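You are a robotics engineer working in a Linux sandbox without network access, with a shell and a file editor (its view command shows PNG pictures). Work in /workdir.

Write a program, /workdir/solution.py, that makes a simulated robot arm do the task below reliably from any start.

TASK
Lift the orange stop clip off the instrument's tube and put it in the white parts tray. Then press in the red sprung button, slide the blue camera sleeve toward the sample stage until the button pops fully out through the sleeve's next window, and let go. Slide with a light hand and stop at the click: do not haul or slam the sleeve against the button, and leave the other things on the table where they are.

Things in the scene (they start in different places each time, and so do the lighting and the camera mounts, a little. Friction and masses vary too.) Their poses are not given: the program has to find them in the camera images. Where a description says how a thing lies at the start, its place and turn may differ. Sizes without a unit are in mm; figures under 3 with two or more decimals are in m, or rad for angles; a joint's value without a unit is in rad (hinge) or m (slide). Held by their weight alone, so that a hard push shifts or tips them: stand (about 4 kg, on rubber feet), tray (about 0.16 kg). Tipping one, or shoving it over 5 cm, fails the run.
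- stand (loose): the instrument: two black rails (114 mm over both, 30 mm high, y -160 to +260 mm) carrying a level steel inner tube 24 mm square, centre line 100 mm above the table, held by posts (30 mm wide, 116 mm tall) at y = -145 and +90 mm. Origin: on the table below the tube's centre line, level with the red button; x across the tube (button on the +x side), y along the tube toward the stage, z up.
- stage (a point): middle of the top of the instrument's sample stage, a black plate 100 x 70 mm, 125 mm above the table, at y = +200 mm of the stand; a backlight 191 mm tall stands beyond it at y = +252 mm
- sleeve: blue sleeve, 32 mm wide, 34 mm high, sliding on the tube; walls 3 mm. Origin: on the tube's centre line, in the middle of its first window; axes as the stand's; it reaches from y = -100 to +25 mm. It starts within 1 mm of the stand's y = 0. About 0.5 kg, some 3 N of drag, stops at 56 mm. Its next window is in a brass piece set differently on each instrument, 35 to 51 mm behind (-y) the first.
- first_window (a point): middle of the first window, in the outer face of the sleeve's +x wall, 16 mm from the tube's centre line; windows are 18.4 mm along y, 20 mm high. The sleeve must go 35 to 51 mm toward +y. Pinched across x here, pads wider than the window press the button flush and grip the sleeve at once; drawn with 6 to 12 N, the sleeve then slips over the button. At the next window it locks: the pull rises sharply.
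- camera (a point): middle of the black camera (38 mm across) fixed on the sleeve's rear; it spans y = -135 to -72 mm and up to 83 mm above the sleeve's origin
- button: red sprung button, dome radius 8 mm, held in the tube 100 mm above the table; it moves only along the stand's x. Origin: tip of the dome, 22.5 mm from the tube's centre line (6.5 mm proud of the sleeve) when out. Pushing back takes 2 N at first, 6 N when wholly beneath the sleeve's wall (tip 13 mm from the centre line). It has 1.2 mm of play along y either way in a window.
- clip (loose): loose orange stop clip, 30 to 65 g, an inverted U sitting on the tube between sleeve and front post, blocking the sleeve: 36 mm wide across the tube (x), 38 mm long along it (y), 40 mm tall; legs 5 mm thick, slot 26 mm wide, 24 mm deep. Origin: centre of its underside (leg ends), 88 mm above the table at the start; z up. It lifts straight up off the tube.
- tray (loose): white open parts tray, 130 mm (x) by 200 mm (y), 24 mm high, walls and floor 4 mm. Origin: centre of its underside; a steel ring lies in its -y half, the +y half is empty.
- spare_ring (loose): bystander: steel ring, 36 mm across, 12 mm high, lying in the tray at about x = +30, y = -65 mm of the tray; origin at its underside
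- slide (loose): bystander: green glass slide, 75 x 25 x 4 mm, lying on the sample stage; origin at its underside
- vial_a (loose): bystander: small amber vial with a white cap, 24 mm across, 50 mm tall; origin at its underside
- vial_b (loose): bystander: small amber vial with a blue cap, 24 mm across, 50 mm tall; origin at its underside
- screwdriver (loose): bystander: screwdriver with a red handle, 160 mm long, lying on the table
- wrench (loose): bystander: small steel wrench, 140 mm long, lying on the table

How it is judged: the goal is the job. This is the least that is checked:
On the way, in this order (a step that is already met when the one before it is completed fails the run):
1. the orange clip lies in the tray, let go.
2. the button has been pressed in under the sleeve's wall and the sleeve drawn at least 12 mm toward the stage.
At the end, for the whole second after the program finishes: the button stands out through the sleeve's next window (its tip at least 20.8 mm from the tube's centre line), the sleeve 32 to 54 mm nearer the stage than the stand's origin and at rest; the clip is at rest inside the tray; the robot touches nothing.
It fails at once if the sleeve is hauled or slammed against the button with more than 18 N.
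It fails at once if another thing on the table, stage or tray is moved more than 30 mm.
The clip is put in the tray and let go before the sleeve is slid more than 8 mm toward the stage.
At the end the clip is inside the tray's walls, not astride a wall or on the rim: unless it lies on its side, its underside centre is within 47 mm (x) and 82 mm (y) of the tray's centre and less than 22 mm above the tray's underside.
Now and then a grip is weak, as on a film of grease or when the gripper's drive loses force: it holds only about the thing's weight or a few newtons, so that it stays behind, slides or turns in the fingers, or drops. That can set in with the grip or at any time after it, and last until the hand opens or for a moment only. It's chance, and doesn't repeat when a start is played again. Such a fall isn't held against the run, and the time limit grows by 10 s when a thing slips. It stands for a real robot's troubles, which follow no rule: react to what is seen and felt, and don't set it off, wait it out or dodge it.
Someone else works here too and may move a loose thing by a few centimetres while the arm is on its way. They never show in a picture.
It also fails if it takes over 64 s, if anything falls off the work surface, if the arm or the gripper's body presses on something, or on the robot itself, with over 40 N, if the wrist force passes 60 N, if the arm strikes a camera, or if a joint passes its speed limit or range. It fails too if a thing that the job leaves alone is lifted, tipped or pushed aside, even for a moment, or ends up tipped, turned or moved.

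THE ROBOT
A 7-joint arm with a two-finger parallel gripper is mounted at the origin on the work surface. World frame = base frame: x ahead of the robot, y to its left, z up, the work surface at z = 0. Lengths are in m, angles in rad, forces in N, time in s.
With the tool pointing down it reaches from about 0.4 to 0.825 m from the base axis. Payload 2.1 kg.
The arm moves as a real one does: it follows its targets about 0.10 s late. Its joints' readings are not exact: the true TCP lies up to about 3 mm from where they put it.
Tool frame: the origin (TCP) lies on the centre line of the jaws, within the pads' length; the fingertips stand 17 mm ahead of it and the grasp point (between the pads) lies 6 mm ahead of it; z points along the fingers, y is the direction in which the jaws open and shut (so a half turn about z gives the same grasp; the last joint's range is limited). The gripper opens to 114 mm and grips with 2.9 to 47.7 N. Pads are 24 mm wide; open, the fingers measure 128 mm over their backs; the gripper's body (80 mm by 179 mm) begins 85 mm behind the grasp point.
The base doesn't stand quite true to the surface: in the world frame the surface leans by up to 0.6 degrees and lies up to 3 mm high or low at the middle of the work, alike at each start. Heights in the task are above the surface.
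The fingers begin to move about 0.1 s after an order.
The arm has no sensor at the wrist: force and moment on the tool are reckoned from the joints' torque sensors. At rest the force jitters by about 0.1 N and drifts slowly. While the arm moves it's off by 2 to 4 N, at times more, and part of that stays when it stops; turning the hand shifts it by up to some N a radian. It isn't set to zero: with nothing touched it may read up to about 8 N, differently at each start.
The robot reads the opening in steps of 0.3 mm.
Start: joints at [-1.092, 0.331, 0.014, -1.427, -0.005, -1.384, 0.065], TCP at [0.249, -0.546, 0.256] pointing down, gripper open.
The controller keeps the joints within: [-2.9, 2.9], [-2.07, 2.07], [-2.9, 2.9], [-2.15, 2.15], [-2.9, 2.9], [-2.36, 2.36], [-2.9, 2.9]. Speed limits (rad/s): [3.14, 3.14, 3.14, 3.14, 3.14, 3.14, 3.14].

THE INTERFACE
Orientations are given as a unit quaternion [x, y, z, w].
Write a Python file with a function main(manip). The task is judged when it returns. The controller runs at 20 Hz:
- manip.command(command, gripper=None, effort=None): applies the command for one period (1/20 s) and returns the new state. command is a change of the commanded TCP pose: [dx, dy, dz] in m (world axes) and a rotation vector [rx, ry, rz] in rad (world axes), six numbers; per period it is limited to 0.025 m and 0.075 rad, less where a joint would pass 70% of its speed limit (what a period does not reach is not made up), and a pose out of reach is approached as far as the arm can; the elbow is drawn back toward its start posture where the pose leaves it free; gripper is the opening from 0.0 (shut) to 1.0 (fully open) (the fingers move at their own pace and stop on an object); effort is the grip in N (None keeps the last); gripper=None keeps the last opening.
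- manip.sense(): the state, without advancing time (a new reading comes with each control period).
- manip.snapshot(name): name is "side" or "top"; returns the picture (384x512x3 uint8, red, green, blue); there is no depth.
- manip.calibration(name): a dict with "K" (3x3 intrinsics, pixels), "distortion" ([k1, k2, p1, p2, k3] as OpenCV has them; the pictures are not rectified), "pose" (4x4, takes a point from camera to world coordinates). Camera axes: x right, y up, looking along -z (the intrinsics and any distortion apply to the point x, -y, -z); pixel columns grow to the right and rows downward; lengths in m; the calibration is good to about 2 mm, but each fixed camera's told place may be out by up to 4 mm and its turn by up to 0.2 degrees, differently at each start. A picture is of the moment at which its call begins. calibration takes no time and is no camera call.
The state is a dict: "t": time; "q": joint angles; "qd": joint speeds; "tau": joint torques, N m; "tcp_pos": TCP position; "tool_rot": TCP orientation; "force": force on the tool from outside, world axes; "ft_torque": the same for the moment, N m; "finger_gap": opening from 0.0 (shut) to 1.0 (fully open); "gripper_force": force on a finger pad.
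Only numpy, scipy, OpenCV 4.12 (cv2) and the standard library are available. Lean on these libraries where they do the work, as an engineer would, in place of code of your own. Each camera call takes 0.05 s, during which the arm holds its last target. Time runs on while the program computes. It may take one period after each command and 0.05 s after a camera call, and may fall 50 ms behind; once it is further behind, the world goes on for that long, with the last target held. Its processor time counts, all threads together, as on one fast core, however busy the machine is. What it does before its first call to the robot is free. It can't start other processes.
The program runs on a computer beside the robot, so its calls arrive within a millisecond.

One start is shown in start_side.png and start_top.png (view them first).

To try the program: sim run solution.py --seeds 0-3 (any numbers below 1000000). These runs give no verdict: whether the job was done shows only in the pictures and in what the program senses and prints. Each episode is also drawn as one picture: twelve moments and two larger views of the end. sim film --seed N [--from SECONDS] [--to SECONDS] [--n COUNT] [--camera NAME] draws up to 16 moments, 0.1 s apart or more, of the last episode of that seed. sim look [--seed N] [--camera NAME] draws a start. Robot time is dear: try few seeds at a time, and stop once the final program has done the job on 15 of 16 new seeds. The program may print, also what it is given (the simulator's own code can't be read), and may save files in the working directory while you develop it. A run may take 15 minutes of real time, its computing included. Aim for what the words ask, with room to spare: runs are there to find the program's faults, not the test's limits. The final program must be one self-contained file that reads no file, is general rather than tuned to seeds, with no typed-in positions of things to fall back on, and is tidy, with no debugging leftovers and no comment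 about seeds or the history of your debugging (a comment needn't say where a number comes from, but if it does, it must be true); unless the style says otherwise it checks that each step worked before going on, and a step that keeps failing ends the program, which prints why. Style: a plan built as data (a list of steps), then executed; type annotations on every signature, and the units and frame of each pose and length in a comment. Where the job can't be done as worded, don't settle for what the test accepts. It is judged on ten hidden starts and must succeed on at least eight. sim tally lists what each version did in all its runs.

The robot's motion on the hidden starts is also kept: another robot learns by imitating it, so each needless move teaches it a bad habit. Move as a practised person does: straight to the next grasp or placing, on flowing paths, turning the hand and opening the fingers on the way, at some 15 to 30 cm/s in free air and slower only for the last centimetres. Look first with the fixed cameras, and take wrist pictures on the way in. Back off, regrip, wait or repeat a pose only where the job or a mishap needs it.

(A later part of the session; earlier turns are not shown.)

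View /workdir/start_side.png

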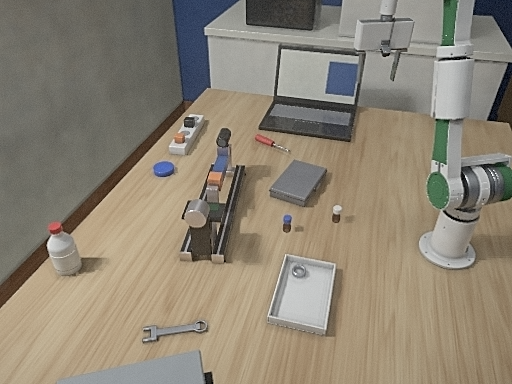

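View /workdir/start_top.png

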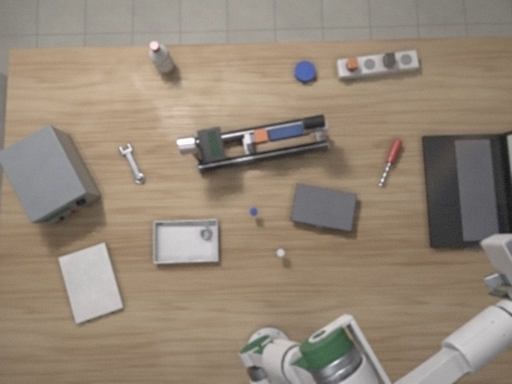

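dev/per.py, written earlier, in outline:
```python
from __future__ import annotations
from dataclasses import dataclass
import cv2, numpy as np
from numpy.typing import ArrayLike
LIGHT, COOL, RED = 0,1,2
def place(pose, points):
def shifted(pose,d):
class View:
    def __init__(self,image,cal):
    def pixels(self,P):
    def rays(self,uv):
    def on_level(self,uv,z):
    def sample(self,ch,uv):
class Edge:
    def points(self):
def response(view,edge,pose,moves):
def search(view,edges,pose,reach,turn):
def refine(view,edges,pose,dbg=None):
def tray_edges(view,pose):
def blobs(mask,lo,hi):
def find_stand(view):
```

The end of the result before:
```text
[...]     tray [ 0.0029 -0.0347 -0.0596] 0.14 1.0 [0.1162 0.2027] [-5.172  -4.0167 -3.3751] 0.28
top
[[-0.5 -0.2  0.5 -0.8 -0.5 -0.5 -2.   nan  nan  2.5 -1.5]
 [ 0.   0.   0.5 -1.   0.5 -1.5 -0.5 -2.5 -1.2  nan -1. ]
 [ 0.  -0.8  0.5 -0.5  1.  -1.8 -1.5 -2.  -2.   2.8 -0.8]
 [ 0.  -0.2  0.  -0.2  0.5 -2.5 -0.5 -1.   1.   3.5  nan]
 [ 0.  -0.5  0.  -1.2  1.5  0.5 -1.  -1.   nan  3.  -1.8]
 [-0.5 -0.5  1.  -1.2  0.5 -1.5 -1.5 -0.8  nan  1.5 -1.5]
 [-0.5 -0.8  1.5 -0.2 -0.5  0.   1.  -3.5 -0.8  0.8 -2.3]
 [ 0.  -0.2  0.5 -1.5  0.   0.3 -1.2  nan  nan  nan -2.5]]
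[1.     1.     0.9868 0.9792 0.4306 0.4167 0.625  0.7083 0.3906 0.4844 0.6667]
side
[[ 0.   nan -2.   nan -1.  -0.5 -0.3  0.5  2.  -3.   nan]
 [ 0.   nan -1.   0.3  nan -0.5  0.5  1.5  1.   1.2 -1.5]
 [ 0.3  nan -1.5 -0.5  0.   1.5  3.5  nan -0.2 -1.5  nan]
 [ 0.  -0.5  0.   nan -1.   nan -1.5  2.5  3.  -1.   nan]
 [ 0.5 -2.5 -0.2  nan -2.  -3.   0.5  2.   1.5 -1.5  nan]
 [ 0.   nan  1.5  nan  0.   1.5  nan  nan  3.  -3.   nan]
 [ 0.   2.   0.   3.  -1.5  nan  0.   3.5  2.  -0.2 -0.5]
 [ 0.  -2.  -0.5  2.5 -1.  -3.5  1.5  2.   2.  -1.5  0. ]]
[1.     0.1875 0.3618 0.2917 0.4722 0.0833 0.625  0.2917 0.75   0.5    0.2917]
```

```bash
cd /workdir; cat > dev/t1.py <<'E'
import sys;sys.path.insert(0,'dev')
from per import *
import pickle,glob
np.set_printoptions(precision=1,suppress=True,linewidth=200)
rows=[]
for f in sorted(glob.glob('dev/cap_*.pkl')):
    d=pickle.load(open(f,'rb'));V={n:View(d[n][0],d[n+'c']) for n in ('top','side')}
    p=max([t for t in find_tray(V['top']) if .3<t[0][0]<.55 and abs(t[0][1])<.35 and t[2]>1],key=lambda t:t[1])[0]
    r=[]
    for n in V:
        e=tray_edges(V[n],p);D=[];q,_=refine(V[n],e,search(V[n],e,p,.018,.04),D);print(n,np.array(D[0]).ravel())
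        c=V[n].pixels(place(q,[0,0,0])).astype(int)-45
        im=cv2.resize(d[n][0][c[1]:c[1]+90,c[0]:c[0]+90,::-1],None,fx=4,fy=4,interpolation=cv2.INTER_CUBIC)
        for k in e:
            for u in (V[n].pixels(place(q,k.points()))-c+.5)*4-.5: cv2.circle(im,tuple(u.round().astype(int)),1,(0,0,255),-1)
        r.append(im)
    rows.append(np.hstack(r))
cv2.imwrite('dev/o.png',np.vstack([np.hstack(rows[i:i+2]) for i in (0,2,4,6)]))
E
python3 dev/t1.py
```

View /workdir/dev/o.png

```text
top [-2.   1.  -2.3  0.9 -3.3  0.2 -0.5  1. ]
side [-1.   1.  -1.5  1.  -1.2  0.9 -0.5  0.9]
top [-2.   0.3 -1.   1.  -2.   1.  -2.   1. ]
side [-1.5  0.7 -1.2  1.  -1.8  0.5 -1.   1. ]
top [-2.5  0.8 -1.5  1.  -1.   1.  -1.   1. ]
side [ 0.   1.   0.3  1.  -1.   1.  -1.   0.9]
top [-2.5  1.  -2.   0.8  nan  0.  -0.5  1. ]
side [ 0.   1.   0.3  1.  -0.5  1.  -1.   1. ]
top [-1.   1.  -1.   1.  -1.   1.  -3.5  0.1]
side [ 0.   1.   0.   1.  -1.   1.  -0.5  1. ]
top [-3.   0.1 -0.5  1.  -0.5  1.  -1.   1. ]
side [-2.5  0.8 -2.   0.8  3.5  0.1  0.5  1. ]
top [-3.5  0.1 -0.5  1.  -0.5  1.  -0.5  1. ]
side [-2.3  1.  -1.   1.   nan  0.   0.   1. ]
top [-1.5  0.6 -0.5  1.  -1.5  1.  -1.5  1. ]
side [1.7 1.  1.  1.  0.8 0.2 1.  1. ]
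```

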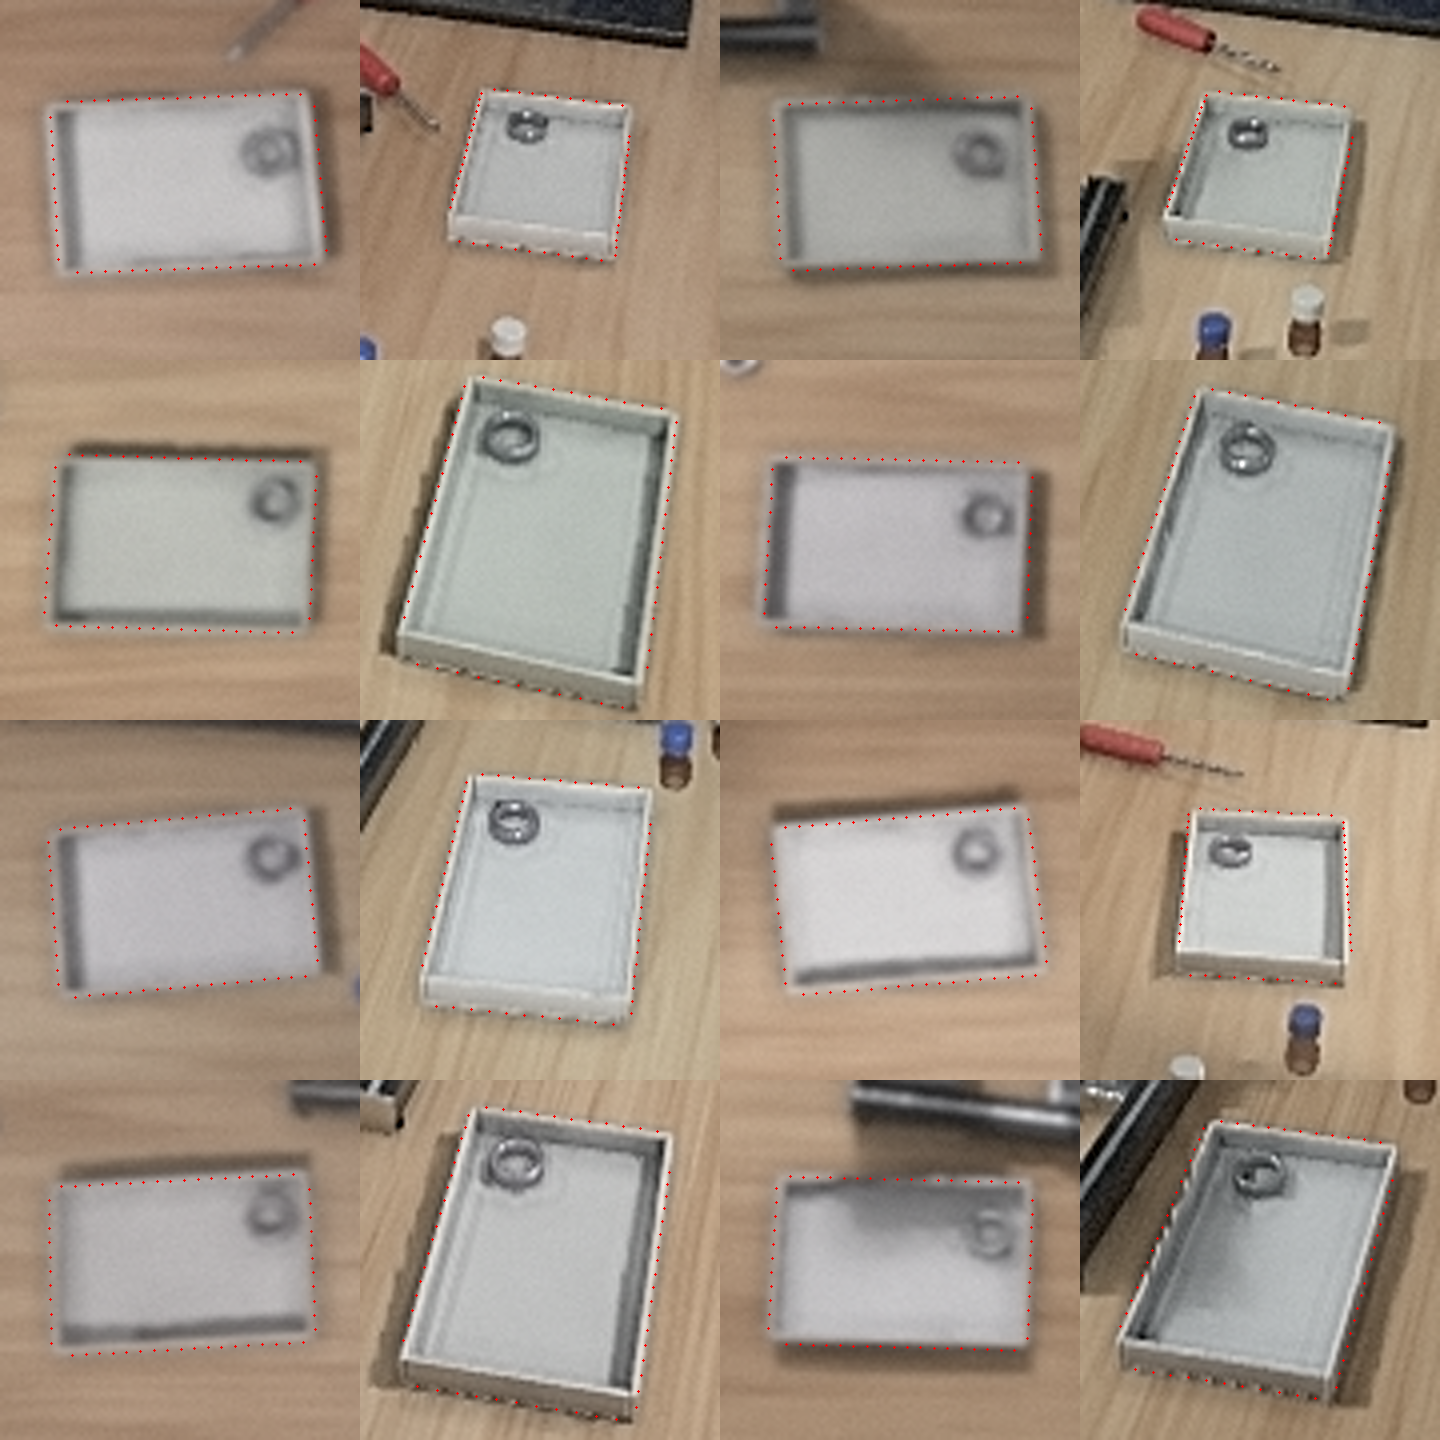

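```bash
cd /workdir; cat > dev/body1.py <<'E'
from scipy.spatial.transform import Rotation as Rot
import pickle
def main(manip):
    log=[];pics=[];cal={n:manip.calibration(n) for n in ('top','side')}
    def pic(tag):
        for n in cal: pics.append((tag,n,manip.sense()['t'],manip.snapshot(n)))
    pic('start');V=View(pics[0][3],cal['top']);S,_=find_stand(V)
    T=max([t for t in find_tray(V) if .3<t[0][0]<.55 and abs(t[0][1])<.35 and t[2]>1],key=lambda t:t[1])[0]
    s=manip.sense();st={'p':s['tcp_pos'].copy(),'R':Rot.from_quat(s['tool_rot']),'tag':''}
    def step(p,R=None,g=None,e=None):
        R=st['R'] if R is None else R
        s=manip.command(np.r_[p-st['p'],(R*st['R'].inv()).as_rotvec()],g,e);st['p']=np.array(p);st['R']=R
        log.append(dict(s,cmd=st['p'],tag=st['tag']));return s
    def go(tag,p,dur,R=None,g=None,e=None):
        st['tag']=tag;p0=st['p'];R0=st['R'];rv=np.zeros(3) if R is None else (R*R0.inv()).as_rotvec();n=int(dur*20)
        for i in range(1,n+1):
            u=i/n;u=u*u*(3-2*u);step(p0+(p-p0)*u,Rot.from_rotvec(rv*u)*R0,g,e)
    def wait(tag,d,g=None,e=None): go(tag,st['p'],d,g=g,e=e)
    R=Rot.from_euler('z',S[2]-np.pi/2)*Rot.from_euler('x',np.pi)
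    ex=place([0,0,S[2]],[1,0,0]);ey=place([0,0,S[2]],[0,1,0])
    def centre(tag,f0,n,e):
        st['tag']=tag
        for i in range(n):
            f=(manip.sense()['force']-f0)@ex
            step(st['p']+ex*np.clip(f*.00008,-.001,.001),g=0,e=e)
    go('fly',place(S,[0,.053,.26]),3.2,R,.6);pic('above')
    go('down',place(S,[0,.053,.118]),1.2);wait('w',.6);f0=manip.sense()['force'];pic('atclip')
    centre('close',f0,30,10)
    go('lift',st['p']+[0,0,.06],1.);pic('lifted')
    tp=place(T,[0,0,.04])+[0,.03,0]
    go('carry',tp+[0,0,.12],1.6);pic('overtray');go('lower',tp+[0,0,.005],1);go('lower2',tp+[0,0,-.006],1);wait('open',.7,.55)
    go('up',tp+[0,0,.14],.8);pic('placed');go('back',place(S,[0,-.002,.18]),1.6);pic('oversleeve');go('down',place(S,[0,-.002,.106]),.8);wait('w',.5);f0=manip.sense()['force']
    centre('close2',f0,30,20);pic('gripped');st['tag']='slide';p0=st['p']
    for i in range(130):
        s=step(st['p']+ey*.0005);f=-(s['force']-f0)@ey
        if (st['p']-p0)@ey>.025 and f>12 or f>16: break
    wait('hold',.5);pic('slid');go('relax',st['p']-ey*.002,.4);wait('open',.7,.55);go('up',st['p']+[0,0,.08],.8);pic('end')
    pickle.dump(dict(log=log,pics=pics,cal=cal,S=S,T=T),open(f'/workdir/dev/exp_{S[1]:.2f}.pkl','wb'))
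E
(sed '/^if __name__/,$d' dev/per.py; cat dev/body1.py) > dev/exp1.py; sim run dev/exp1.py --seeds 0-1; ls dev pics
```

```text
seed 0: ran (24.65 s)
  peaks (forces smoothed over 0.04 s; joint_speed as a share of its limit): {'wrist_N': 10.91, 'joint_speed': 0.27}
seed 1: ran (24.55 s)
  peaks (forces smoothed over 0.04 s; joint_speed as a share of its limit): {'wrist_N': 16.54, 'joint_speed': 0.3}
seed 0 drawn, picture: /workdir/pics/film_10_0.png
seed 1 drawn, picture: /workdir/pics/film_10_1.png
2 run
dev:
body1.py
cap.py
cap_0.pkl
cap_1.pkl
cap_2.pkl
cap_3.pkl
cap_4.pkl
cap_5.pkl
cap_6.pkl
cap_7.pkl
exp1.py
exp_-0.16.pkl
exp_0.10.pkl
feat.png
feat.py
geo.py
o.png
per.py
rect.png
side.png
t1.py
top.png
view.py
view2.py

pics:
film_10_0.png
film_10_1.png
look_2.png
```

```bash
cd /workdir; python3 -c "import matplotlib;print(matplotlib.__version__)"; cat > dev/dump.py <<'E'
import pickle,sys,numpy as np
np.set_printoptions(precision=1,suppress=True,linewidth=200,floatmode='fixed')
d=pickle.load(open(sys.argv[1],'rb'));S=d['S'];c,s=np.cos(S[2]),np.sin(S[2]);M=np.array([[c,s,0],[-s,c,0],[0,0,1]]);o=np.r_[S[:2],0]
for i,l in enumerate(d['log']):
    if l['tag'] in('fly','carry','back','up','lower','down','lift') and i%5: continue
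    print(f"{l['t']:.2f}",l['tag'],M@(l['cmd']-o)*1e3,M@(l['tcp_pos']-l['cmd'])*1e3,M@l['force'],f"{l['finger_gap']*114:.1f} {l['gripper_force']:.1f}")
E
python3 dev/dump.py dev/exp_-0.16.pkl
```

View /workdir/pics/film_10_0.png

```text
0.15 fly [-312.7 -448.3  250.9] [-0.2 -0.4 -0.0] [ 1.6  1.7 -2.9] 114.0 0.0
0.40 fly [-305.2 -436.3  251.1] [-4.4 -8.2  2.0] [ 0.7  0.0 -2.9] 92.8 0.0
0.65 fly [-288.4 -409.3  251.6] [ -8.4 -13.7   4.0] [ 0.9  1.5 -2.2] 68.9 0.0
0.90 fly [-264.0 -370.3  252.3] [-11.1 -17.9   4.2] [ 1.2  1.8 -4.5] 68.3 0.0
1.15 fly [-234.0 -322.1  253.2] [-12.8 -20.9   4.2] [ 1.9  0.5 -4.1] 68.3 0.0
1.40 fly [-199.9 -267.6  254.2] [-13.9 -22.9   4.3] [ 1.5  3.3 -4.6] 68.3 0.0
1.65 fly [-163.8 -209.6  255.2] [-14.4 -23.8   3.9] [ 4.4  2.7 -5.9] 68.3 0.0
1.90 fly [-127.3 -151.1  256.3] [-17.1 -22.8   4.3] [ 3.9 -0.4 -3.9] 68.3 0.0
2.15 fly [-92.2 -94.8 257.3] [-15.7 -22.1   4.5] [ 2.9  1.6 -4.1] 68.3 0.0
2.40 fly [-60.3 -43.7 258.2] [-14.4 -20.1   4.6] [ 3.9  1.0 -5.0] 68.3 0.0
2.65 fly [-33.5  -0.7 259.0] [-12.4 -16.5   4.6] [ 5.1 -0.2 -4.7] 68.3 0.0
2.90 fly [-13.4  31.4 259.6] [ -9.8 -10.8   4.7] [ 6.0  0.2 -3.9] 68.3 0.0
3.15 fly [ -2.0  49.8 259.9] [-5.5 -5.6  4.9] [ 5.4 -1.5 -5.0] 68.3 0.0
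3.50 down [ -0.0  53.0 257.2] [-1.4 -2.9  7.2] [ 3.1  1.4 -2.9] 68.3 0.0
3.75 down [ -0.0  53.0 230.8] [ 0.3 -4.9 17.7] [ 5.1  1.2 -4.3] 68.3 0.0
4.00 down [ -0.0  53.0 189.0] [-0.5 -2.8 20.4] [ 4.6  2.1 -2.0] 68.3 0.0
4.25 down [ -0.0  53.0 147.2] [-0.6 -2.8 18.7] [ 8.0  0.5 -1.8] 68.3 0.0
4.50 down [ -0.0  53.0 120.8] [-1.0 -2.7 11.5] [ 6.4 -0.2 -1.9] 68.3 0.0
4.65 w [ -0.0  53.0 118.0] [-1.2 -2.6  5.4] [ 4.7  0.1 -3.2] 68.3 0.0
4.70 w [ -0.0  53.0 118.0] [-1.1 -2.6  4.8] [ 4.6  0.9 -2.5] 68.3 0.0
4.75 w [ -0.0  53.0 118.0] [-0.9 -2.6  4.8] [ 4.9  0.4 -2.6] 68.3 0.0
4.80 w [ -0.0  53.0 118.0] [-0.9 -2.6  4.8] [ 4.8  0.7 -2.9] 68.3 0.0
4.85 w [ -0.0  53.0 118.0] [-1.0 -2.6  4.7] [ 5.0  0.3 -2.9] 68.3 0.0
4.90 w [ -0.0  53.0 118.0] [-1.1 -2.6  4.6] [ 4.9  0.6 -3.1] 68.3 0.0
4.95 w [ -0.0  53.0 118.0] [-1.2 -2.6  4.5] [ 5.0  0.8 -3.5] 68.3 0.0
5.00 w [ -0.0  53.0 118.0] [-1.3 -2.6  4.4] [ 4.6  0.5 -3.5] 68.3 0.0
5.05 w [ -0.0  53.0 118.0] [-1.5 -2.6  4.3] [ 5.0  0.5 -3.1] 68.3 0.0
5.10 w [ -0.0  53.0 118.0] [-1.6 -2.6  4.2] [ 4.9  0.3 -3.1] 68.3 0.0
5.15 w [ -0.0  53.0 118.0] [-1.7 -2.6  4.1] [ 4.8  0.0 -3.1] 68.3 0.0
5.20 w [ -0.0  53.0 118.0] [-1.8 -2.6  4.0] [ 4.6 -0.3 -2.8] 68.3 0.0
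5.35 close [  0.0  53.0 118.0] [-2.0 -2.6  3.8] [ 5.1  0.1 -2.7] 68.3 0.0
5.40 close [  0.1  53.0 118.0] [-2.1 -2.6  3.7] [ 5.1  0.0 -3.0] 68.3 0.0
5.45 close [  0.1  53.0 118.0] [-2.1 -2.6  3.7] [ 5.2 -0.3 -2.6] 65.5 0.0
5.50 close [  0.2  53.0 118.0] [-1.9 -2.6  3.9] [ 5.2 -0.1 -3.4] 60.0 0.0
5.55 close [  0.2  53.0 118.0] [-1.7 -2.6  4.1] [ 5.4  0.0 -3.1] 53.7 0.0
5.60 close [  0.3  53.0 118.0] [-1.6 -2.6  4.2] [ 4.9 -0.1 -3.5] 47.1 0.0
5.65 close [  0.3  53.0 118.0] [-1.4 -2.6  4.3] [ 4.7 -0.1 -3.6] 40.5 0.0
5.70 close [  0.3  53.0 118.0] [-2.5 -2.7  4.4] [ 6.0 -0.5 -5.0] 36.2 10.0
5.75 close [  0.4  53.0 118.0] [-3.4 -2.8  4.4] [ 7.0  0.2 -3.3] 36.2 10.0
5.80 close [  0.6  53.0 118.0] [-3.2 -2.8  4.4] [ 6.3  0.6 -4.2] 36.2 10.0
5.85 close [  0.7  53.0 118.0] [-2.9 -2.7  4.4] [ 6.4  1.3 -4.5] 36.2 10.0
5.90 close [  0.9  53.0 118.0] [-2.6 -2.7  4.4] [ 6.4  0.4 -4.2] 36.2 10.0
5.95 close [  1.0  53.0 118.0] [-2.5 -2.7  4.4] [ 6.5  0.2 -4.6] 36.2 10.0
6.00 close [  1.2  53.0 118.0] [-2.6 -2.7  4.4] [ 6.0  0.4 -3.9] 36.2 10.0
6.05 close [  1.3  53.0 118.0] [-2.7 -2.7  4.4] [ 5.1  0.4 -3.7] 36.2 10.0
6.10 close [  1.3  53.0 118.0] [-2.7 -2.7  4.4] [ 4.6  0.8 -3.7] 36.2 10.0
6.15 close [  1.3  53.0 118.0] [-2.7 -2.7  4.4] [ 4.4  0.7 -3.6] 36.2 10.0
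6.20 close [  1.3  53.0 118.0] [-2.7 -2.7  4.4] [ 4.0  0.7 -3.3] 36.2 10.0
6.25 close [  1.2  53.0 118.0] [-2.6 -2.7  4.4] [ 3.6  0.7 -3.2] 36.2 10.0
6.30 close [  1.2  53.0 118.0] [-2.5 -2.7  4.4] [ 3.3  0.7 -3.2] 36.2 10.0
6.35 close [  1.0  53.0 118.0] [-2.4 -2.7  4.4] [ 3.1  0.9 -3.0] 36.2 10.0
6.40 close [  0.9  53.0 118.0] [-2.3 -2.7  4.4] [ 2.9  0.7 -3.0] 36.2 10.0
6.45 close [  0.8  53.0 118.0] [-2.1 -2.7  4.4] [ 2.5  0.8 -2.9] 36.2 10.0
6.50 close [  0.6  53.0 118.0] [-1.9 -2.7  4.4] [ 2.2  0.8 -2.8] 36.2 10.0
6.55 close [  0.4  53.0 118.0] [-1.7 -2.7  4.4] [ 1.9  0.7 -2.9] 36.2 10.0
6.60 close [  0.2  53.0 118.0] [-1.5 -2.7  4.4] [ 1.6  0.7 -2.7] 36.2 10.0
6.65 close [ -0.0  53.0 118.0] [-1.3 -2.7  4.4] [ 1.3  0.8 -2.9] 36.2 10.0
6.70 close [ -0.3  53.0 118.0] [-1.0 -2.7  4.4] [ 1.3  1.1 -3.0] 36.2 10.0
6.75 close [ -0.6  53.0 118.0] [-0.7 -2.7  4.4] [ 1.2  1.1 -2.9] 36.2 10.0
6.80 close [ -0.8  53.0 118.0] [-0.5 -2.7  4.4] [ 0.8  1.0 -3.2] 36.2 10.0
6.85 lift [ -0.8  53.0 118.4] [-0.5 -2.7  4.0] [ 1.0  1.0 -3.5] 36.2 10.0
7.10 lift [ -0.8  53.0 131.0] [-0.6 -2.4 -5.0] [ 3.7  1.9 -5.5] 36.2 10.0
7.35 lift [ -0.8  53.0 152.5] [-0.0 -2.5 -3.8] [ 6.1 -0.0 -6.1] 36.2 10.0
7.60 lift [ -0.8  53.0 171.8] [-0.5 -2.5 -0.9] [ 7.6  1.7 -6.5] 36.2 10.0
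7.95 carry [ -1.5  52.5 177.9] [-0.6 -2.1  4.7] [ 6.9  1.4 -5.7] 36.2 10.0
8.20 carry [-21.5  37.7 176.3] [10.8  8.5  6.6] [ 7.3  1.1 -3.3] 36.2 10.0
8.45 carry [-62.0   7.6 173.1] [16.7 12.1  7.1] [ 7.3  2.8 -3.7] 36.2 10.0
8.70 carry [-112.7  -30.0  169.0] [19.6 13.3  7.7] [ 6.4  2.0 -3.3] 36.2 10.0
8.95 carry [-163.4  -67.7  164.9] [18.5 11.0  7.9] [ 5.3 -0.6 -4.4] 36.2 10.0
9.20 carry [-203.9  -97.7  161.7] [11.5  6.9  7.6] [ 7.1  0.5 -3.6] 36.2 10.0
9.45 carry [-223.9 -112.5  160.1] [3.3 0.7 5.8] [ 5.8  0.9 -4.5] 36.2 10.0
9.80 lower [-224.5 -113.0  148.0] [-0.4 -2.8 13.6] [ 6.7  0.0 -2.2] 36.2 10.0
10.05 lower [-224.5 -113.0  111.1] [-1.1 -3.4 19.8] [ 5.1  2.9 -2.4] 36.2 10.0
10.30 lower [-224.5 -113.0   69.8] [-1.1 -3.3 19.1] [ 6.8  1.0 -2.3] 36.2 10.0
10.55 lower [-224.5 -113.0   45.8] [-1.3 -3.2 10.6] [ 5.1  0.8 -2.8] 36.2 10.0
10.65 lower2 [-224.5 -113.0   44.9] [-1.3 -2.9  6.0] [ 6.9  0.1 -2.6] 36.2 10.0
10.70 lower2 [-224.5 -113.0   44.7] [-1.2 -2.9  5.4] [ 6.9  0.7 -2.4] 36.2 10.0
10.75 lower2 [-224.5 -113.0   44.3] [-1.0 -2.9  5.4] [ 5.9  0.5 -2.1] 36.2 10.0
10.80 lower2 [-224.5 -113.0   43.9] [-0.8 -2.9  5.6] [ 5.9  0.6 -2.0] 36.2 10.0
10.85 lower2 [-224.5 -113.0   43.3] [-0.6 -2.9  5.8] [ 5.6  1.0 -1.4] 36.2 10.0
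10.90 lower2 [-224.5 -113.0   42.6] [-0.5 -2.8  6.0] [ 5.7  1.1 -1.9] 36.2 10.0
10.95 lower2 [-224.5 -113.0   41.9] [-0.6 -2.8  6.1] [ 5.9  1.1 -3.1] 36.2 10.0
11.00 lower2 [-224.5 -113.0   41.1] [-0.7 -2.7  6.1] [ 6.3  1.3 -3.9] 36.2 10.0
11.05 lower2 [-224.5 -113.0   40.3] [-0.7 -2.6  6.2] [ 6.3  0.8 -3.5] 36.2 10.0
11.10 lower2 [-224.5 -113.0   39.5] [-0.8 -2.6  6.2] [ 5.5 -0.1 -4.0] 36.2 10.0
11.15 lower2 [-224.5 -113.0   38.7] [-0.9 -2.6  6.1] [ 5.1  0.0 -4.1] 36.2 10.0
11.20 lower2 [-224.5 -113.0   37.9] [-0.9 -2.6  6.1] [ 5.0  0.3 -4.7] 36.2 10.0
11.25 lower2 [-224.5 -113.0   37.1] [-1.0 -2.6  6.0] [ 4.6 -0.2 -4.3] 36.2 10.0
11.30 lower2 [-224.5 -113.0   36.4] [-1.0 -2.6  6.0] [ 4.0 -0.1 -4.2] 36.2 10.0
11.35 lower2 [-224.5 -113.0   35.7] [-1.0 -2.6  5.8] [ 3.7  0.5 -4.6] 36.2 10.0
11.40 lower2 [-224.5 -113.0   35.1] [-1.0 -2.6  5.7] [ 4.4  0.4 -4.0] 36.2 10.0
11.45 lower2 [-224.5 -113.0   34.7] [-1.1 -2.6  5.6] [ 4.9  0.5 -4.4] 36.2 10.0
11.50 lower2 [-224.5 -113.0   34.3] [-1.1 -2.6  5.4] [ 4.7  0.6 -4.6] 36.2 10.0
11.55 lower2 [-224.5 -113.0   34.1] [-1.1 -2.6  5.4] [5.2 1.4 0.2] 36.2 10.0
11.60 lower2 [-224.5 -113.0   34.0] [-1.1 -2.6  5.5] [5.1 1.3 0.7] 36.2 10.0
11.65 open [-224.5 -113.0   34.0] [-1.1 -2.6  5.5] [5.1 1.4 1.1] 36.2 10.0
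11.70 open [-224.5 -113.0   34.0] [-1.1 -2.6  5.5] [5.0 1.4 1.3] 36.2 10.0
11.75 open [-224.5 -113.0   34.0] [-0.9 -2.6  4.8] [ 5.6  0.3 -3.6] 39.1 0.0
11.80 open [-224.5 -113.0   34.0] [-0.9 -2.6  4.6] [ 6.0  0.9 -3.4] 44.5 0.0
11.85 open [-224.5 -113.0   34.0] [-1.0 -2.6  4.4] [ 5.9  0.5 -3.6] 50.8 0.0
11.90 open [-224.5 -113.0   34.0] [-1.0 -2.6  4.4] [ 6.5  0.6 -3.8] 57.4 0.0
11.95 open [-224.5 -113.0   34.0] [-1.0 -2.6  4.3] [ 6.6  0.8 -3.8] 60.9 0.0
12.00 open [-224.5 -113.0   34.0] [-1.0 -2.6  4.3] [ 6.5  0.7 -3.8] 62.0 0.0
12.05 open [-224.5 -113.0   34.0] [-1.0 -2.6  4.3] [ 6.4  0.7 -3.9] 62.6 0.0
12.10 open [-224.5 -113.0   34.0] [-1.0 -2.6  4.3] [ 6.4  0.6 -3.8] 62.6 0.0
12.15 open [-224.5 -113.0   34.0] [-1.0 -2.6  4.3] [ 6.6  0.7 -3.8] 62.6 0.0
12.20 open [-224.5 -113.0   34.0] [-1.0 -2.6  4.3] [ 6.6  0.8 -3.9] 62.6 0.0
12.25 open [-224.5 -113.0   34.0] [-1.0 -2.6  4.3] [ 6.4  0.9 -3.8] 62.6 0.0
12.30 open [-224.5 -113.0   34.0] [-1.0 -2.6  4.3] [ 6.1  1.0 -3.9] 62.6 0.0
12.55 up [-224.5 -113.0   67.9] [ -6.0  -1.0 -16.6] [ 5.8  1.7 -5.2] 62.6 0.0
12.80 up [-224.5 -113.0  133.8] [ -2.2  -2.0 -22.5] [ 6.9  1.8 -5.9] 62.6 0.0
13.05 up [-224.5 -113.0  178.4] [-1.7 -2.8 -9.2] [ 6.9  1.0 -4.3] 62.6 0.0
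13.40 back [-214.9 -108.3  180.0] [-10.1  -5.9   4.8] [ 1.6  0.1 -4.2] 62.6 0.0
13.65 back [-181.2  -91.6  180.0] [-15.4  -9.6   5.2] [ 3.7 -1.5 -5.6] 62.6 0.0
13.90 back [-133.2  -67.9  180.0] [-18.8 -10.5   4.8] [ 2.4  0.7 -4.0] 62.6 0.0
14.15 back [-81.1 -42.1 180.0] [-19.3 -10.4   4.7] [ 4.5  0.7 -4.3] 62.6 0.0
14.40 back [-35.1 -19.3 180.0] [-14.0  -8.5   4.5] [ 6.2 -1.7 -3.1] 62.6 0.0
14.65 back [ -5.6  -4.7 180.0] [-7.2 -4.4  4.2] [ 5.6  0.9 -5.7] 62.6 0.0
15.00 down [  0.0  -2.0 176.8] [-0.6 -1.5  7.6] [ 5.0  1.0 -4.1] 62.6 0.0
15.25 down [  0.0  -2.0 149.9] [ 1.3 -2.2 17.4] [ 6.7  0.8 -2.6] 62.6 0.0
15.50 down [  0.0  -2.0 117.6] [-0.8 -3.6 15.0] [ 5.3  0.0 -2.4] 62.6 0.0
15.75 w [  0.0  -2.0 106.0] [-1.3 -2.7  5.4] [ 7.1  1.6 -2.8] 62.6 0.0
15.80 w [  0.0  -2.0 106.0] [-1.2 -2.6  4.7] [ 6.1  2.0 -3.7] 62.6 0.0
15.85 w [  0.0  -2.0 106.0] [-1.0 -2.6  4.7] [ 5.3  1.5 -3.0] 62.6 0.0
15.90 w [  0.0  -2.0 106.0] [-0.9 -2.6  4.7] [ 5.3  1.9 -3.2] 62.6 0.0
15.95 w [  0.0  -2.0 106.0] [-0.9 -2.6  4.7] [ 5.1  2.2 -3.1] 62.6 0.0
16.00 w [  0.0  -2.0 106.0] [-0.9 -2.6  4.7] [ 5.2  2.1 -3.1] 62.6 0.0
16.05 w [  0.0  -2.0 106.0] [-0.9 -2.5  4.7] [ 5.0  2.0 -3.1] 62.6 0.0
16.10 w [  0.0  -2.0 106.0] [-0.9 -2.5  4.7] [ 5.2  2.2 -3.1] 62.6 0.0
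16.15 w [  0.0  -2.0 106.0] [-0.9 -2.5  4.7] [ 5.0  2.0 -3.3] 62.6 0.0
16.20 w [  0.0  -2.0 106.0] [-0.9 -2.5  4.7] [ 5.2  1.9 -3.3] 62.6 0.0
16.25 close2 [  0.0  -2.0 106.0] [-0.9 -2.6  4.7] [ 5.1  1.9 -3.0] 62.6 0.0
16.30 close2 [ -0.0  -2.0 106.0] [-0.9 -2.6  4.7] [ 5.1  1.8 -3.2] 62.6 0.0
16.35 close2 [ -0.0  -2.0 106.0] [-0.9 -2.6  4.7] [ 4.7  1.8 -2.9] 59.7 0.0
16.40 close2 [ -0.0  -2.0 106.0] [-0.9 -2.6  4.7] [ 4.7  1.7 -3.1] 54.3 0.0
16.45 close2 [ -0.1  -2.0 106.0] [-0.8 -2.6  4.7] [ 5.0  1.9 -3.1] 48.0 0.0
16.50 close2 [ -0.1  -2.0 106.0] [-0.8 -2.6  4.7] [ 4.5  2.0 -3.0] 41.4 1.0
16.55 close2 [ -0.1  -2.0 106.0] [-1.0 -2.6  4.7] [ 5.6  2.2 -2.4] 34.7 3.0
16.60 close2 [ -0.1  -2.0 106.0] [-2.3 -2.6  4.7] [ 5.6  1.5 -2.8] 32.2 20.0
16.65 close2 [ -0.1  -2.0 106.0] [-2.3 -2.6  4.7] [ 5.4  1.4 -3.2] 32.2 20.0
16.70 close2 [ -0.0  -2.0 106.0] [-2.3 -2.6  4.7] [ 5.4  1.5 -3.3] 32.2 20.0
16.75 close2 [ -0.0  -2.0 106.0] [-2.3 -2.6  4.7] [ 5.2  1.6 -3.3] 32.2 20.0
16.80 close2 [ -0.0  -2.0 106.0] [-2.3 -2.6  4.7] [ 5.4  1.5 -3.3] 32.2 20.0
16.85 close2 [ -0.0  -2.0 106.0] [-2.4 -2.6  4.7] [ 5.3  1.6 -3.4] 32.2 20.0
16.90 close2 [ -0.0  -2.0 106.0] [-2.4 -2.6  4.7] [ 5.5  1.5 -3.4] 32.2 20.0
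16.95 close2 [  0.0  -2.0 106.0] [-2.4 -2.6  4.7] [ 5.3  1.3 -3.3] 32.2 20.0
17.00 close2 [  0.0  -2.0 106.0] [-2.4 -2.6  4.7] [ 4.9  1.3 -3.0] 32.2 20.0
17.05 close2 [  0.0  -2.0 106.0] [-2.4 -2.6  4.7] [ 4.6  1.4 -2.7] 32.2 20.0
17.10 close2 [ -0.0  -2.0 106.0] [-2.3 -2.6  4.7] [ 4.3  1.6 -2.5] 32.2 20.0
17.15 close2 [ -0.1  -2.0 106.0] [-2.2 -2.6  4.7] [ 3.7  1.4 -2.3] 32.2 20.0
17.20 close2 [ -0.2  -2.0 106.0] [-2.1 -2.6  4.7] [ 3.5  1.5 -2.1] 32.2 20.0
17.25 close2 [ -0.3  -2.0 106.0] [-2.0 -2.6  4.7] [ 2.9  1.6 -1.7] 32.2 20.0
17.30 close2 [ -0.5  -2.0 106.0] [-1.8 -2.6  4.6] [ 3.0  1.5 -0.8] 32.2 20.0
17.35 close2 [ -0.7  -2.0 106.0] [-1.6 -2.6  4.6] [2.9 1.5 0.2] 32.2 20.0
17.40 close2 [ -0.9  -2.0 106.0] [-1.4 -2.6  4.6] [2.5 1.2 1.3] 32.2 19.9
17.45 close2 [ -1.1  -2.0 106.0] [-1.2 -2.6  4.6] [2.3 0.9 2.4] 32.2 19.9
17.50 close2 [ -1.3  -2.0 106.0] [-1.0 -2.6  4.6] [2.4 0.6 3.0] 32.2 19.9
17.55 close2 [ -1.5  -2.0 106.0] [-0.8 -2.6  4.6] [2.5 0.6 3.6] 32.2 19.9
17.60 close2 [ -1.8  -2.0 106.0] [-0.6 -2.6  4.5] [2.4 0.5 3.6] 32.2 19.9
17.65 close2 [ -2.0  -2.0 106.0] [-0.4 -2.6  4.5] [2.7 0.3 3.3] 32.2 19.9
17.70 close2 [ -2.2  -2.0 106.0] [-0.2 -2.6  4.6] [2.9 0.6 3.4] 32.2 19.9
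17.85 slide [ -2.2  -1.5 106.0] [-0.2 -3.1  4.6] [3.1 0.9 3.1] 32.2 19.9
17.90 slide [ -2.2  -1.0 106.0] [-0.2 -3.6  4.6] [3.2 0.8 3.2] 32.2 19.9
17.95 slide [ -2.2  -0.5 106.0] [-0.2 -4.1  4.6] [3.4 0.8 3.3] 32.2 19.9
18.00 slide [ -2.2  -0.0 106.0] [-0.2 -4.6  4.6] [3.6 0.2 3.5] 32.2 19.9
18.05 slide [ -2.2   0.5 106.0] [-0.2 -5.1  4.6] [ 4.1 -0.0  3.5] 32.2 19.9
18.10 slide [ -2.2   1.0 106.0] [-0.2 -5.5  4.6] [ 4.1 -0.3  3.4] 32.2 19.9
18.15 slide [ -2.2   1.5 106.0] [-0.2 -6.0  4.6] [ 4.5 -0.2  3.1] 32.2 19.9
18.20 slide [ -2.2   2.0 106.0] [-0.2 -6.5  4.6] [ 4.1 -0.6  2.7] 32.2 19.9
18.25 slide [ -2.2   2.5 106.0] [-0.3 -7.0  4.6] [ 4.0 -0.9  2.7] 32.2 19.9
18.30 slide [ -2.2   3.0 106.0] [-0.3 -7.5  4.6] [ 4.9 -1.0  2.6] 32.2 19.9
18.35 slide [ -2.2   3.5 106.0] [-0.3 -8.0  4.6] [ 4.8 -1.3  2.2] 32.2 19.9
18.40 slide [ -2.2   4.0 106.0] [-0.3 -8.5  4.6] [ 5.1 -1.4  2.3] 32.2 19.9
18.45 slide [ -2.2   4.5 106.0] [-0.3 -9.0  4.6] [ 5.1 -1.5  2.8] 32.2 19.9
18.50 slide [ -2.2   5.0 106.0] [-0.3 -9.5  4.6] [ 5.2 -1.5  2.9] 32.2 19.9
18.55 slide [ -2.2   5.5 106.0] [ -0.3 -10.0   4.6] [ 5.2 -1.5  2.9] 32.2 19.9
18.60 slide [ -2.2   6.0 106.0] [ -0.3 -10.5   4.6] [ 5.5 -1.2  2.8] 32.2 19.9
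18.65 slide [ -2.2   6.5 106.0] [ -0.3 -11.0   4.6] [ 5.4 -1.4  2.3] 32.2 19.9
18.70 slide [ -2.2   7.0 106.0] [ -0.3 -11.5   4.6] [ 5.6 -1.3  2.1] 32.2 19.9
18.75 slide [ -2.2   7.5 106.0] [ -0.3 -12.0   4.6] [ 5.4 -1.6  1.8] 32.2 19.9
18.80 slide [ -2.2   8.0 106.0] [ -0.3 -12.5   4.6] [ 5.5 -2.0  1.6] 32.2 19.9
18.85 slide [ -2.2   8.5 106.0] [ -0.3 -13.0   4.6] [ 5.7 -2.5  1.8] 32.2 19.9
18.90 slide [ -2.2   9.0 106.0] [ -0.3 -13.5   4.6] [ 6.2 -2.9  1.5] 32.2 20.0
18.95 slide [ -2.2   9.5 106.0] [ -0.3 -14.0   4.6] [ 6.5 -3.3  1.4] 32.2 20.0
19.00 slide [ -2.2  10.0 106.0] [ -0.3 -14.4   4.6] [ 6.3 -3.9  1.4] 32.2 20.0
19.05 slide [ -2.2  10.5 106.0] [ -0.3 -14.9   4.6] [ 6.9 -4.0  1.5] 32.2 20.0
19.10 slide [ -2.2  11.0 106.0] [ -0.3 -15.4   4.6] [ 6.9 -4.1  1.4] 32.2 20.0
19.15 slide [ -2.2  11.5 106.0] [ -0.3 -15.9   4.6] [ 7.0 -4.3  1.1] 32.2 20.0
19.20 slide [ -2.2  12.0 106.0] [ -0.3 -16.3   4.6] [ 6.7 -4.3  1.1] 32.2 20.0
19.25 slide [ -2.2  12.5 106.0] [ -0.3 -16.8   4.6] [ 6.8 -4.3  0.8] 32.2 20.0
19.30 slide [ -2.2  13.0 106.0] [ -0.3 -17.3   4.6] [ 6.5 -4.7  0.7] 32.2 20.0
19.35 slide [ -2.2  13.5 106.0] [ -0.3 -17.7   4.6] [ 6.4 -5.3  0.4] 32.2 20.0
19.40 slide [ -2.2  14.0 106.0] [ -0.3 -18.2   4.6] [ 6.4 -5.9  0.2] 32.2 20.0
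19.45 slide [ -2.2  14.5 106.0] [ -0.3 -18.7   4.6] [ 6.7 -5.8  0.3] 32.2 20.0
19.50 slide [ -2.2  15.0 106.0] [ -0.3 -19.0   4.6] [ 6.9 -5.5 -0.0] 32.2 20.0
19.55 slide [ -2.2  15.5 106.0] [ -0.3 -19.5   4.6] [ 7.4 -5.7  0.1] 32.2 20.0
19.60 slide [ -2.2  16.0 106.0] [ -0.3 -20.0   4.6] [ 7.6 -5.5  0.4] 32.2 20.0
19.65 slide [ -2.2  16.5 106.0] [ -0.3 -20.4   4.6] [ 7.6 -5.7  0.8] 32.2 20.0
19.70 slide [ -2.2  17.0 106.0] [ -0.3 -20.9   4.6] [ 7.7 -6.2  0.6] 32.2 20.0
19.75 slide [ -2.2  17.5 106.0] [ -0.3 -21.2   4.5] [ 7.5 -6.2  0.6] 32.2 20.0
19.80 slide [ -2.2  18.0 106.0] [ -0.3 -21.4   4.5] [ 7.6 -6.4  0.8] 32.2 20.0
19.85 slide [ -2.2  18.5 106.0] [ -0.3 -21.5   4.5] [ 7.2 -6.5  0.2] 32.2 20.0
19.90 slide [ -2.2  19.0 106.0] [ -0.3 -21.3   4.5] [ 7.1 -5.8  0.6] 32.2 20.0
19.95 slide [ -2.2  19.5 106.0] [ -0.3 -21.4   4.5] [ 6.5 -6.2  0.7] 32.2 20.0
20.00 slide [ -2.2  20.0 106.0] [ -0.3 -21.4   4.5] [ 6.4 -5.6  0.8] 32.2 20.0
20.05 slide [ -2.2  20.5 106.0] [ -0.3 -21.6   4.5] [ 6.4 -6.0  1.1] 32.2 20.0
20.10 slide [ -2.2  21.0 106.0] [ -0.3 -21.8   4.5] [ 6.7 -6.1  0.7] 32.2 20.0
20.15 slide [ -2.2  21.5 106.0] [ -0.3 -22.1   4.5] [ 6.9 -5.7  0.4] 32.2 20.0
20.20 slide [ -2.2  22.0 106.0] [ -0.3 -22.3   4.5] [ 6.9 -6.3  0.5] 32.2 20.0
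20.25 slide [ -2.2  22.5 106.0] [ -0.3 -22.5   4.5] [ 6.6 -7.1 -0.1] 32.2 20.0
20.30 slide [ -2.2  23.0 106.0] [ -0.3 -23.0   4.5] [ 6.8 -7.7 -0.1] 32.2 20.0
20.35 slide [ -2.2  23.5 106.0] [ -0.3 -23.3   4.5] [ 6.8 -8.4 -0.2] 32.2 20.0
20.40 slide [ -2.2  24.0 106.0] [ -0.3 -23.6   4.5] [ 7.0 -9.0 -0.0] 32.2 20.0
20.45 slide [ -2.2  24.5 106.0] [ -0.3 -24.0   4.5] [ 7.6 -9.2 -0.7] 32.2 20.0
20.50 slide [ -2.2  25.0 106.0] [ -0.3 -24.5   4.5] [ 8.1 -9.4 -1.0] 32.2 20.0
20.55 slide [ -2.2  25.5 106.0] [ -0.3 -24.9   4.5] [ 8.3 -9.9 -1.1] 32.2 20.0
20.60 slide [ -2.2  26.0 106.0] [ -0.3 -25.4   4.5] [ 8.4 -9.8 -0.9] 32.2 20.0
20.65 slide [ -2.2  26.5 106.0] [ -0.3 -25.8   4.5] [  8.7 -10.0  -1.4] 32.2 20.0
20.70 slide [ -2.2  27.0 106.0] [ -0.3 -26.2   4.5] [  8.6 -10.1  -1.6] 32.2 20.0
20.75 slide [ -2.2  27.5 106.0] [ -0.3 -26.6   4.5] [  8.5 -10.2  -0.9] 32.2 20.0
20.80 hold [ -2.2  27.5 106.0] [ -0.3 -26.1   4.5] [  7.7 -10.0  -0.9] 32.2 20.0
20.85 hold [ -2.2  27.5 106.0] [ -0.3 -24.7   4.5] [ 7.3 -8.5  0.9] 32.2 20.0
20.90 hold [ -2.2  27.5 106.0] [ -0.3 -22.4   4.5] [ 5.2 -6.0 -0.7] 32.2 20.0
20.95 hold [ -2.2  27.5 106.0] [ -0.3 -20.2   4.4] [ 5.2 -4.1 -0.3] 32.2 20.0
21.00 hold [ -2.2  27.5 106.0] [ -0.3 -18.4   4.4] [ 4.9 -4.6  1.4] 32.2 20.0
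21.05 hold [ -2.2  27.5 106.0] [ -0.3 -16.4   4.4] [ 4.3 -5.9  0.4] 32.2 20.0
21.10 hold [ -2.2  27.5 106.0] [ -0.3 -13.9   4.4] [ 5.3 -5.1  0.5] 32.2 20.0
21.15 hold [ -2.2  27.5 106.0] [ -0.3 -11.4   4.4] [ 5.6 -5.2  0.8] 32.2 20.0
21.20 hold [ -2.2  27.5 106.0] [-0.3 -9.1  4.4] [ 4.4 -4.6  1.3] 32.2 20.0
21.25 hold [ -2.2  27.5 106.0] [-0.3 -7.1  4.4] [ 5.4 -4.6  1.3] 32.2 20.0
21.40 relax [ -2.2  27.4 106.0] [-0.3 -3.6  4.4] [ 5.1 -3.4  0.7] 32.2 20.0
21.45 relax [ -2.2  27.2 106.0] [-0.3 -3.1  4.4] [ 4.7 -2.8 -0.1] 32.2 20.0
21.50 relax [ -2.2  26.9 106.0] [-0.3 -2.7  4.4] [ 4.7 -3.0 -0.7] 32.2 20.0
21.55 relax [ -2.2  26.5 106.0] [-0.3 -2.1  4.4] [ 4.8 -2.8 -0.9] 32.2 20.0
21.60 relax [ -2.2  26.1 106.0] [-0.3 -1.6  4.4] [ 5.4 -3.3 -1.3] 32.2 20.0
21.65 relax [ -2.2  25.8 106.0] [-0.3 -1.3  4.4] [ 5.2 -3.2 -1.7] 32.2 20.0
21.70 relax [ -2.2  25.6 106.0] [-0.3 -0.9  4.4] [ 5.2 -3.3 -1.8] 32.2 20.0
21.75 relax [ -2.2  25.5 106.0] [-0.3 -0.8  4.4] [ 5.2 -2.5 -1.8] 32.2 20.0
21.80 open [ -2.2  25.5 106.0] [-0.3 -0.8  4.4] [ 5.6 -2.6 -1.6] 32.2 20.0
21.85 open [ -2.2  25.5 106.0] [-0.3 -0.8  4.4] [ 6.0 -2.4 -1.6] 32.2 20.0
21.90 open [ -2.2  25.5 106.0] [-1.4  4.0  3.5] [ 6.4  0.9 -3.7] 35.0 0.0
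21.95 open [ -2.2  25.5 106.0] [-3.2  9.1  3.1] [ 5.0  1.7 -5.2] 40.5 0.0
22.00 open [ -2.2  25.5 106.0] [-3.2 12.3  3.0] [ 5.0  2.5 -4.2] 46.8 0.0
22.05 open [ -2.2  25.5 106.0] [-1.5  9.9  3.1] [ 4.3  1.5 -2.9] 53.4 0.0
22.10 open [ -2.2  25.5 106.0] [-1.1  6.8  3.3] [ 5.4  1.2 -3.6] 59.2 0.0
22.15 open [ -2.2  25.5 106.0] [-1.8  3.8  3.3] [ 6.3  1.4 -4.8] 61.5 0.0
22.20 open [ -2.2  25.5 106.0] [-2.3  2.4  3.6] [ 6.0  2.0 -4.8] 62.3 0.0
22.25 open [ -2.2  25.5 106.0] [-2.3  1.6  3.5] [ 5.0  2.4 -4.8] 62.6 0.0
22.30 open [ -2.2  25.5 106.0] [-2.1  0.7  3.7] [ 6.1  2.6 -4.0] 62.6 0.0
22.35 open [ -2.2  25.5 106.0] [-2.0 -0.1  3.7] [ 5.9  2.8 -4.0] 62.6 0.0
22.40 open [ -2.2  25.5 106.0] [-1.8 -0.8  3.7] [ 5.4  3.5 -3.7] 62.6 0.0
22.45 open [ -2.2  25.5 106.0] [-1.8 -1.2  3.8] [ 6.1  3.4 -3.7] 62.6 0.0
22.70 up [ -2.2  25.5 124.6] [-2.6 -2.3 -6.8] [ 7.2  1.1 -7.2] 62.6 0.0
22.95 up [ -2.2  25.5 160.7] [-1.0 -3.8 -8.1] [ 6.2  0.4 -4.4] 62.6 0.0
23.20 up [ -2.2  25.5 185.1] [-0.8 -3.1 -0.7] [ 2.8  2.0 -4.8] 62.6 0.0
Traceback (most recent call last):
  File "<string>", line 1, in <module>
    import matplotlib;print(matplotlib.__version__)
    ^^^^^^^^^^^^^^^^^
ModuleNotFoundError: No module named 'matplotlib'
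```

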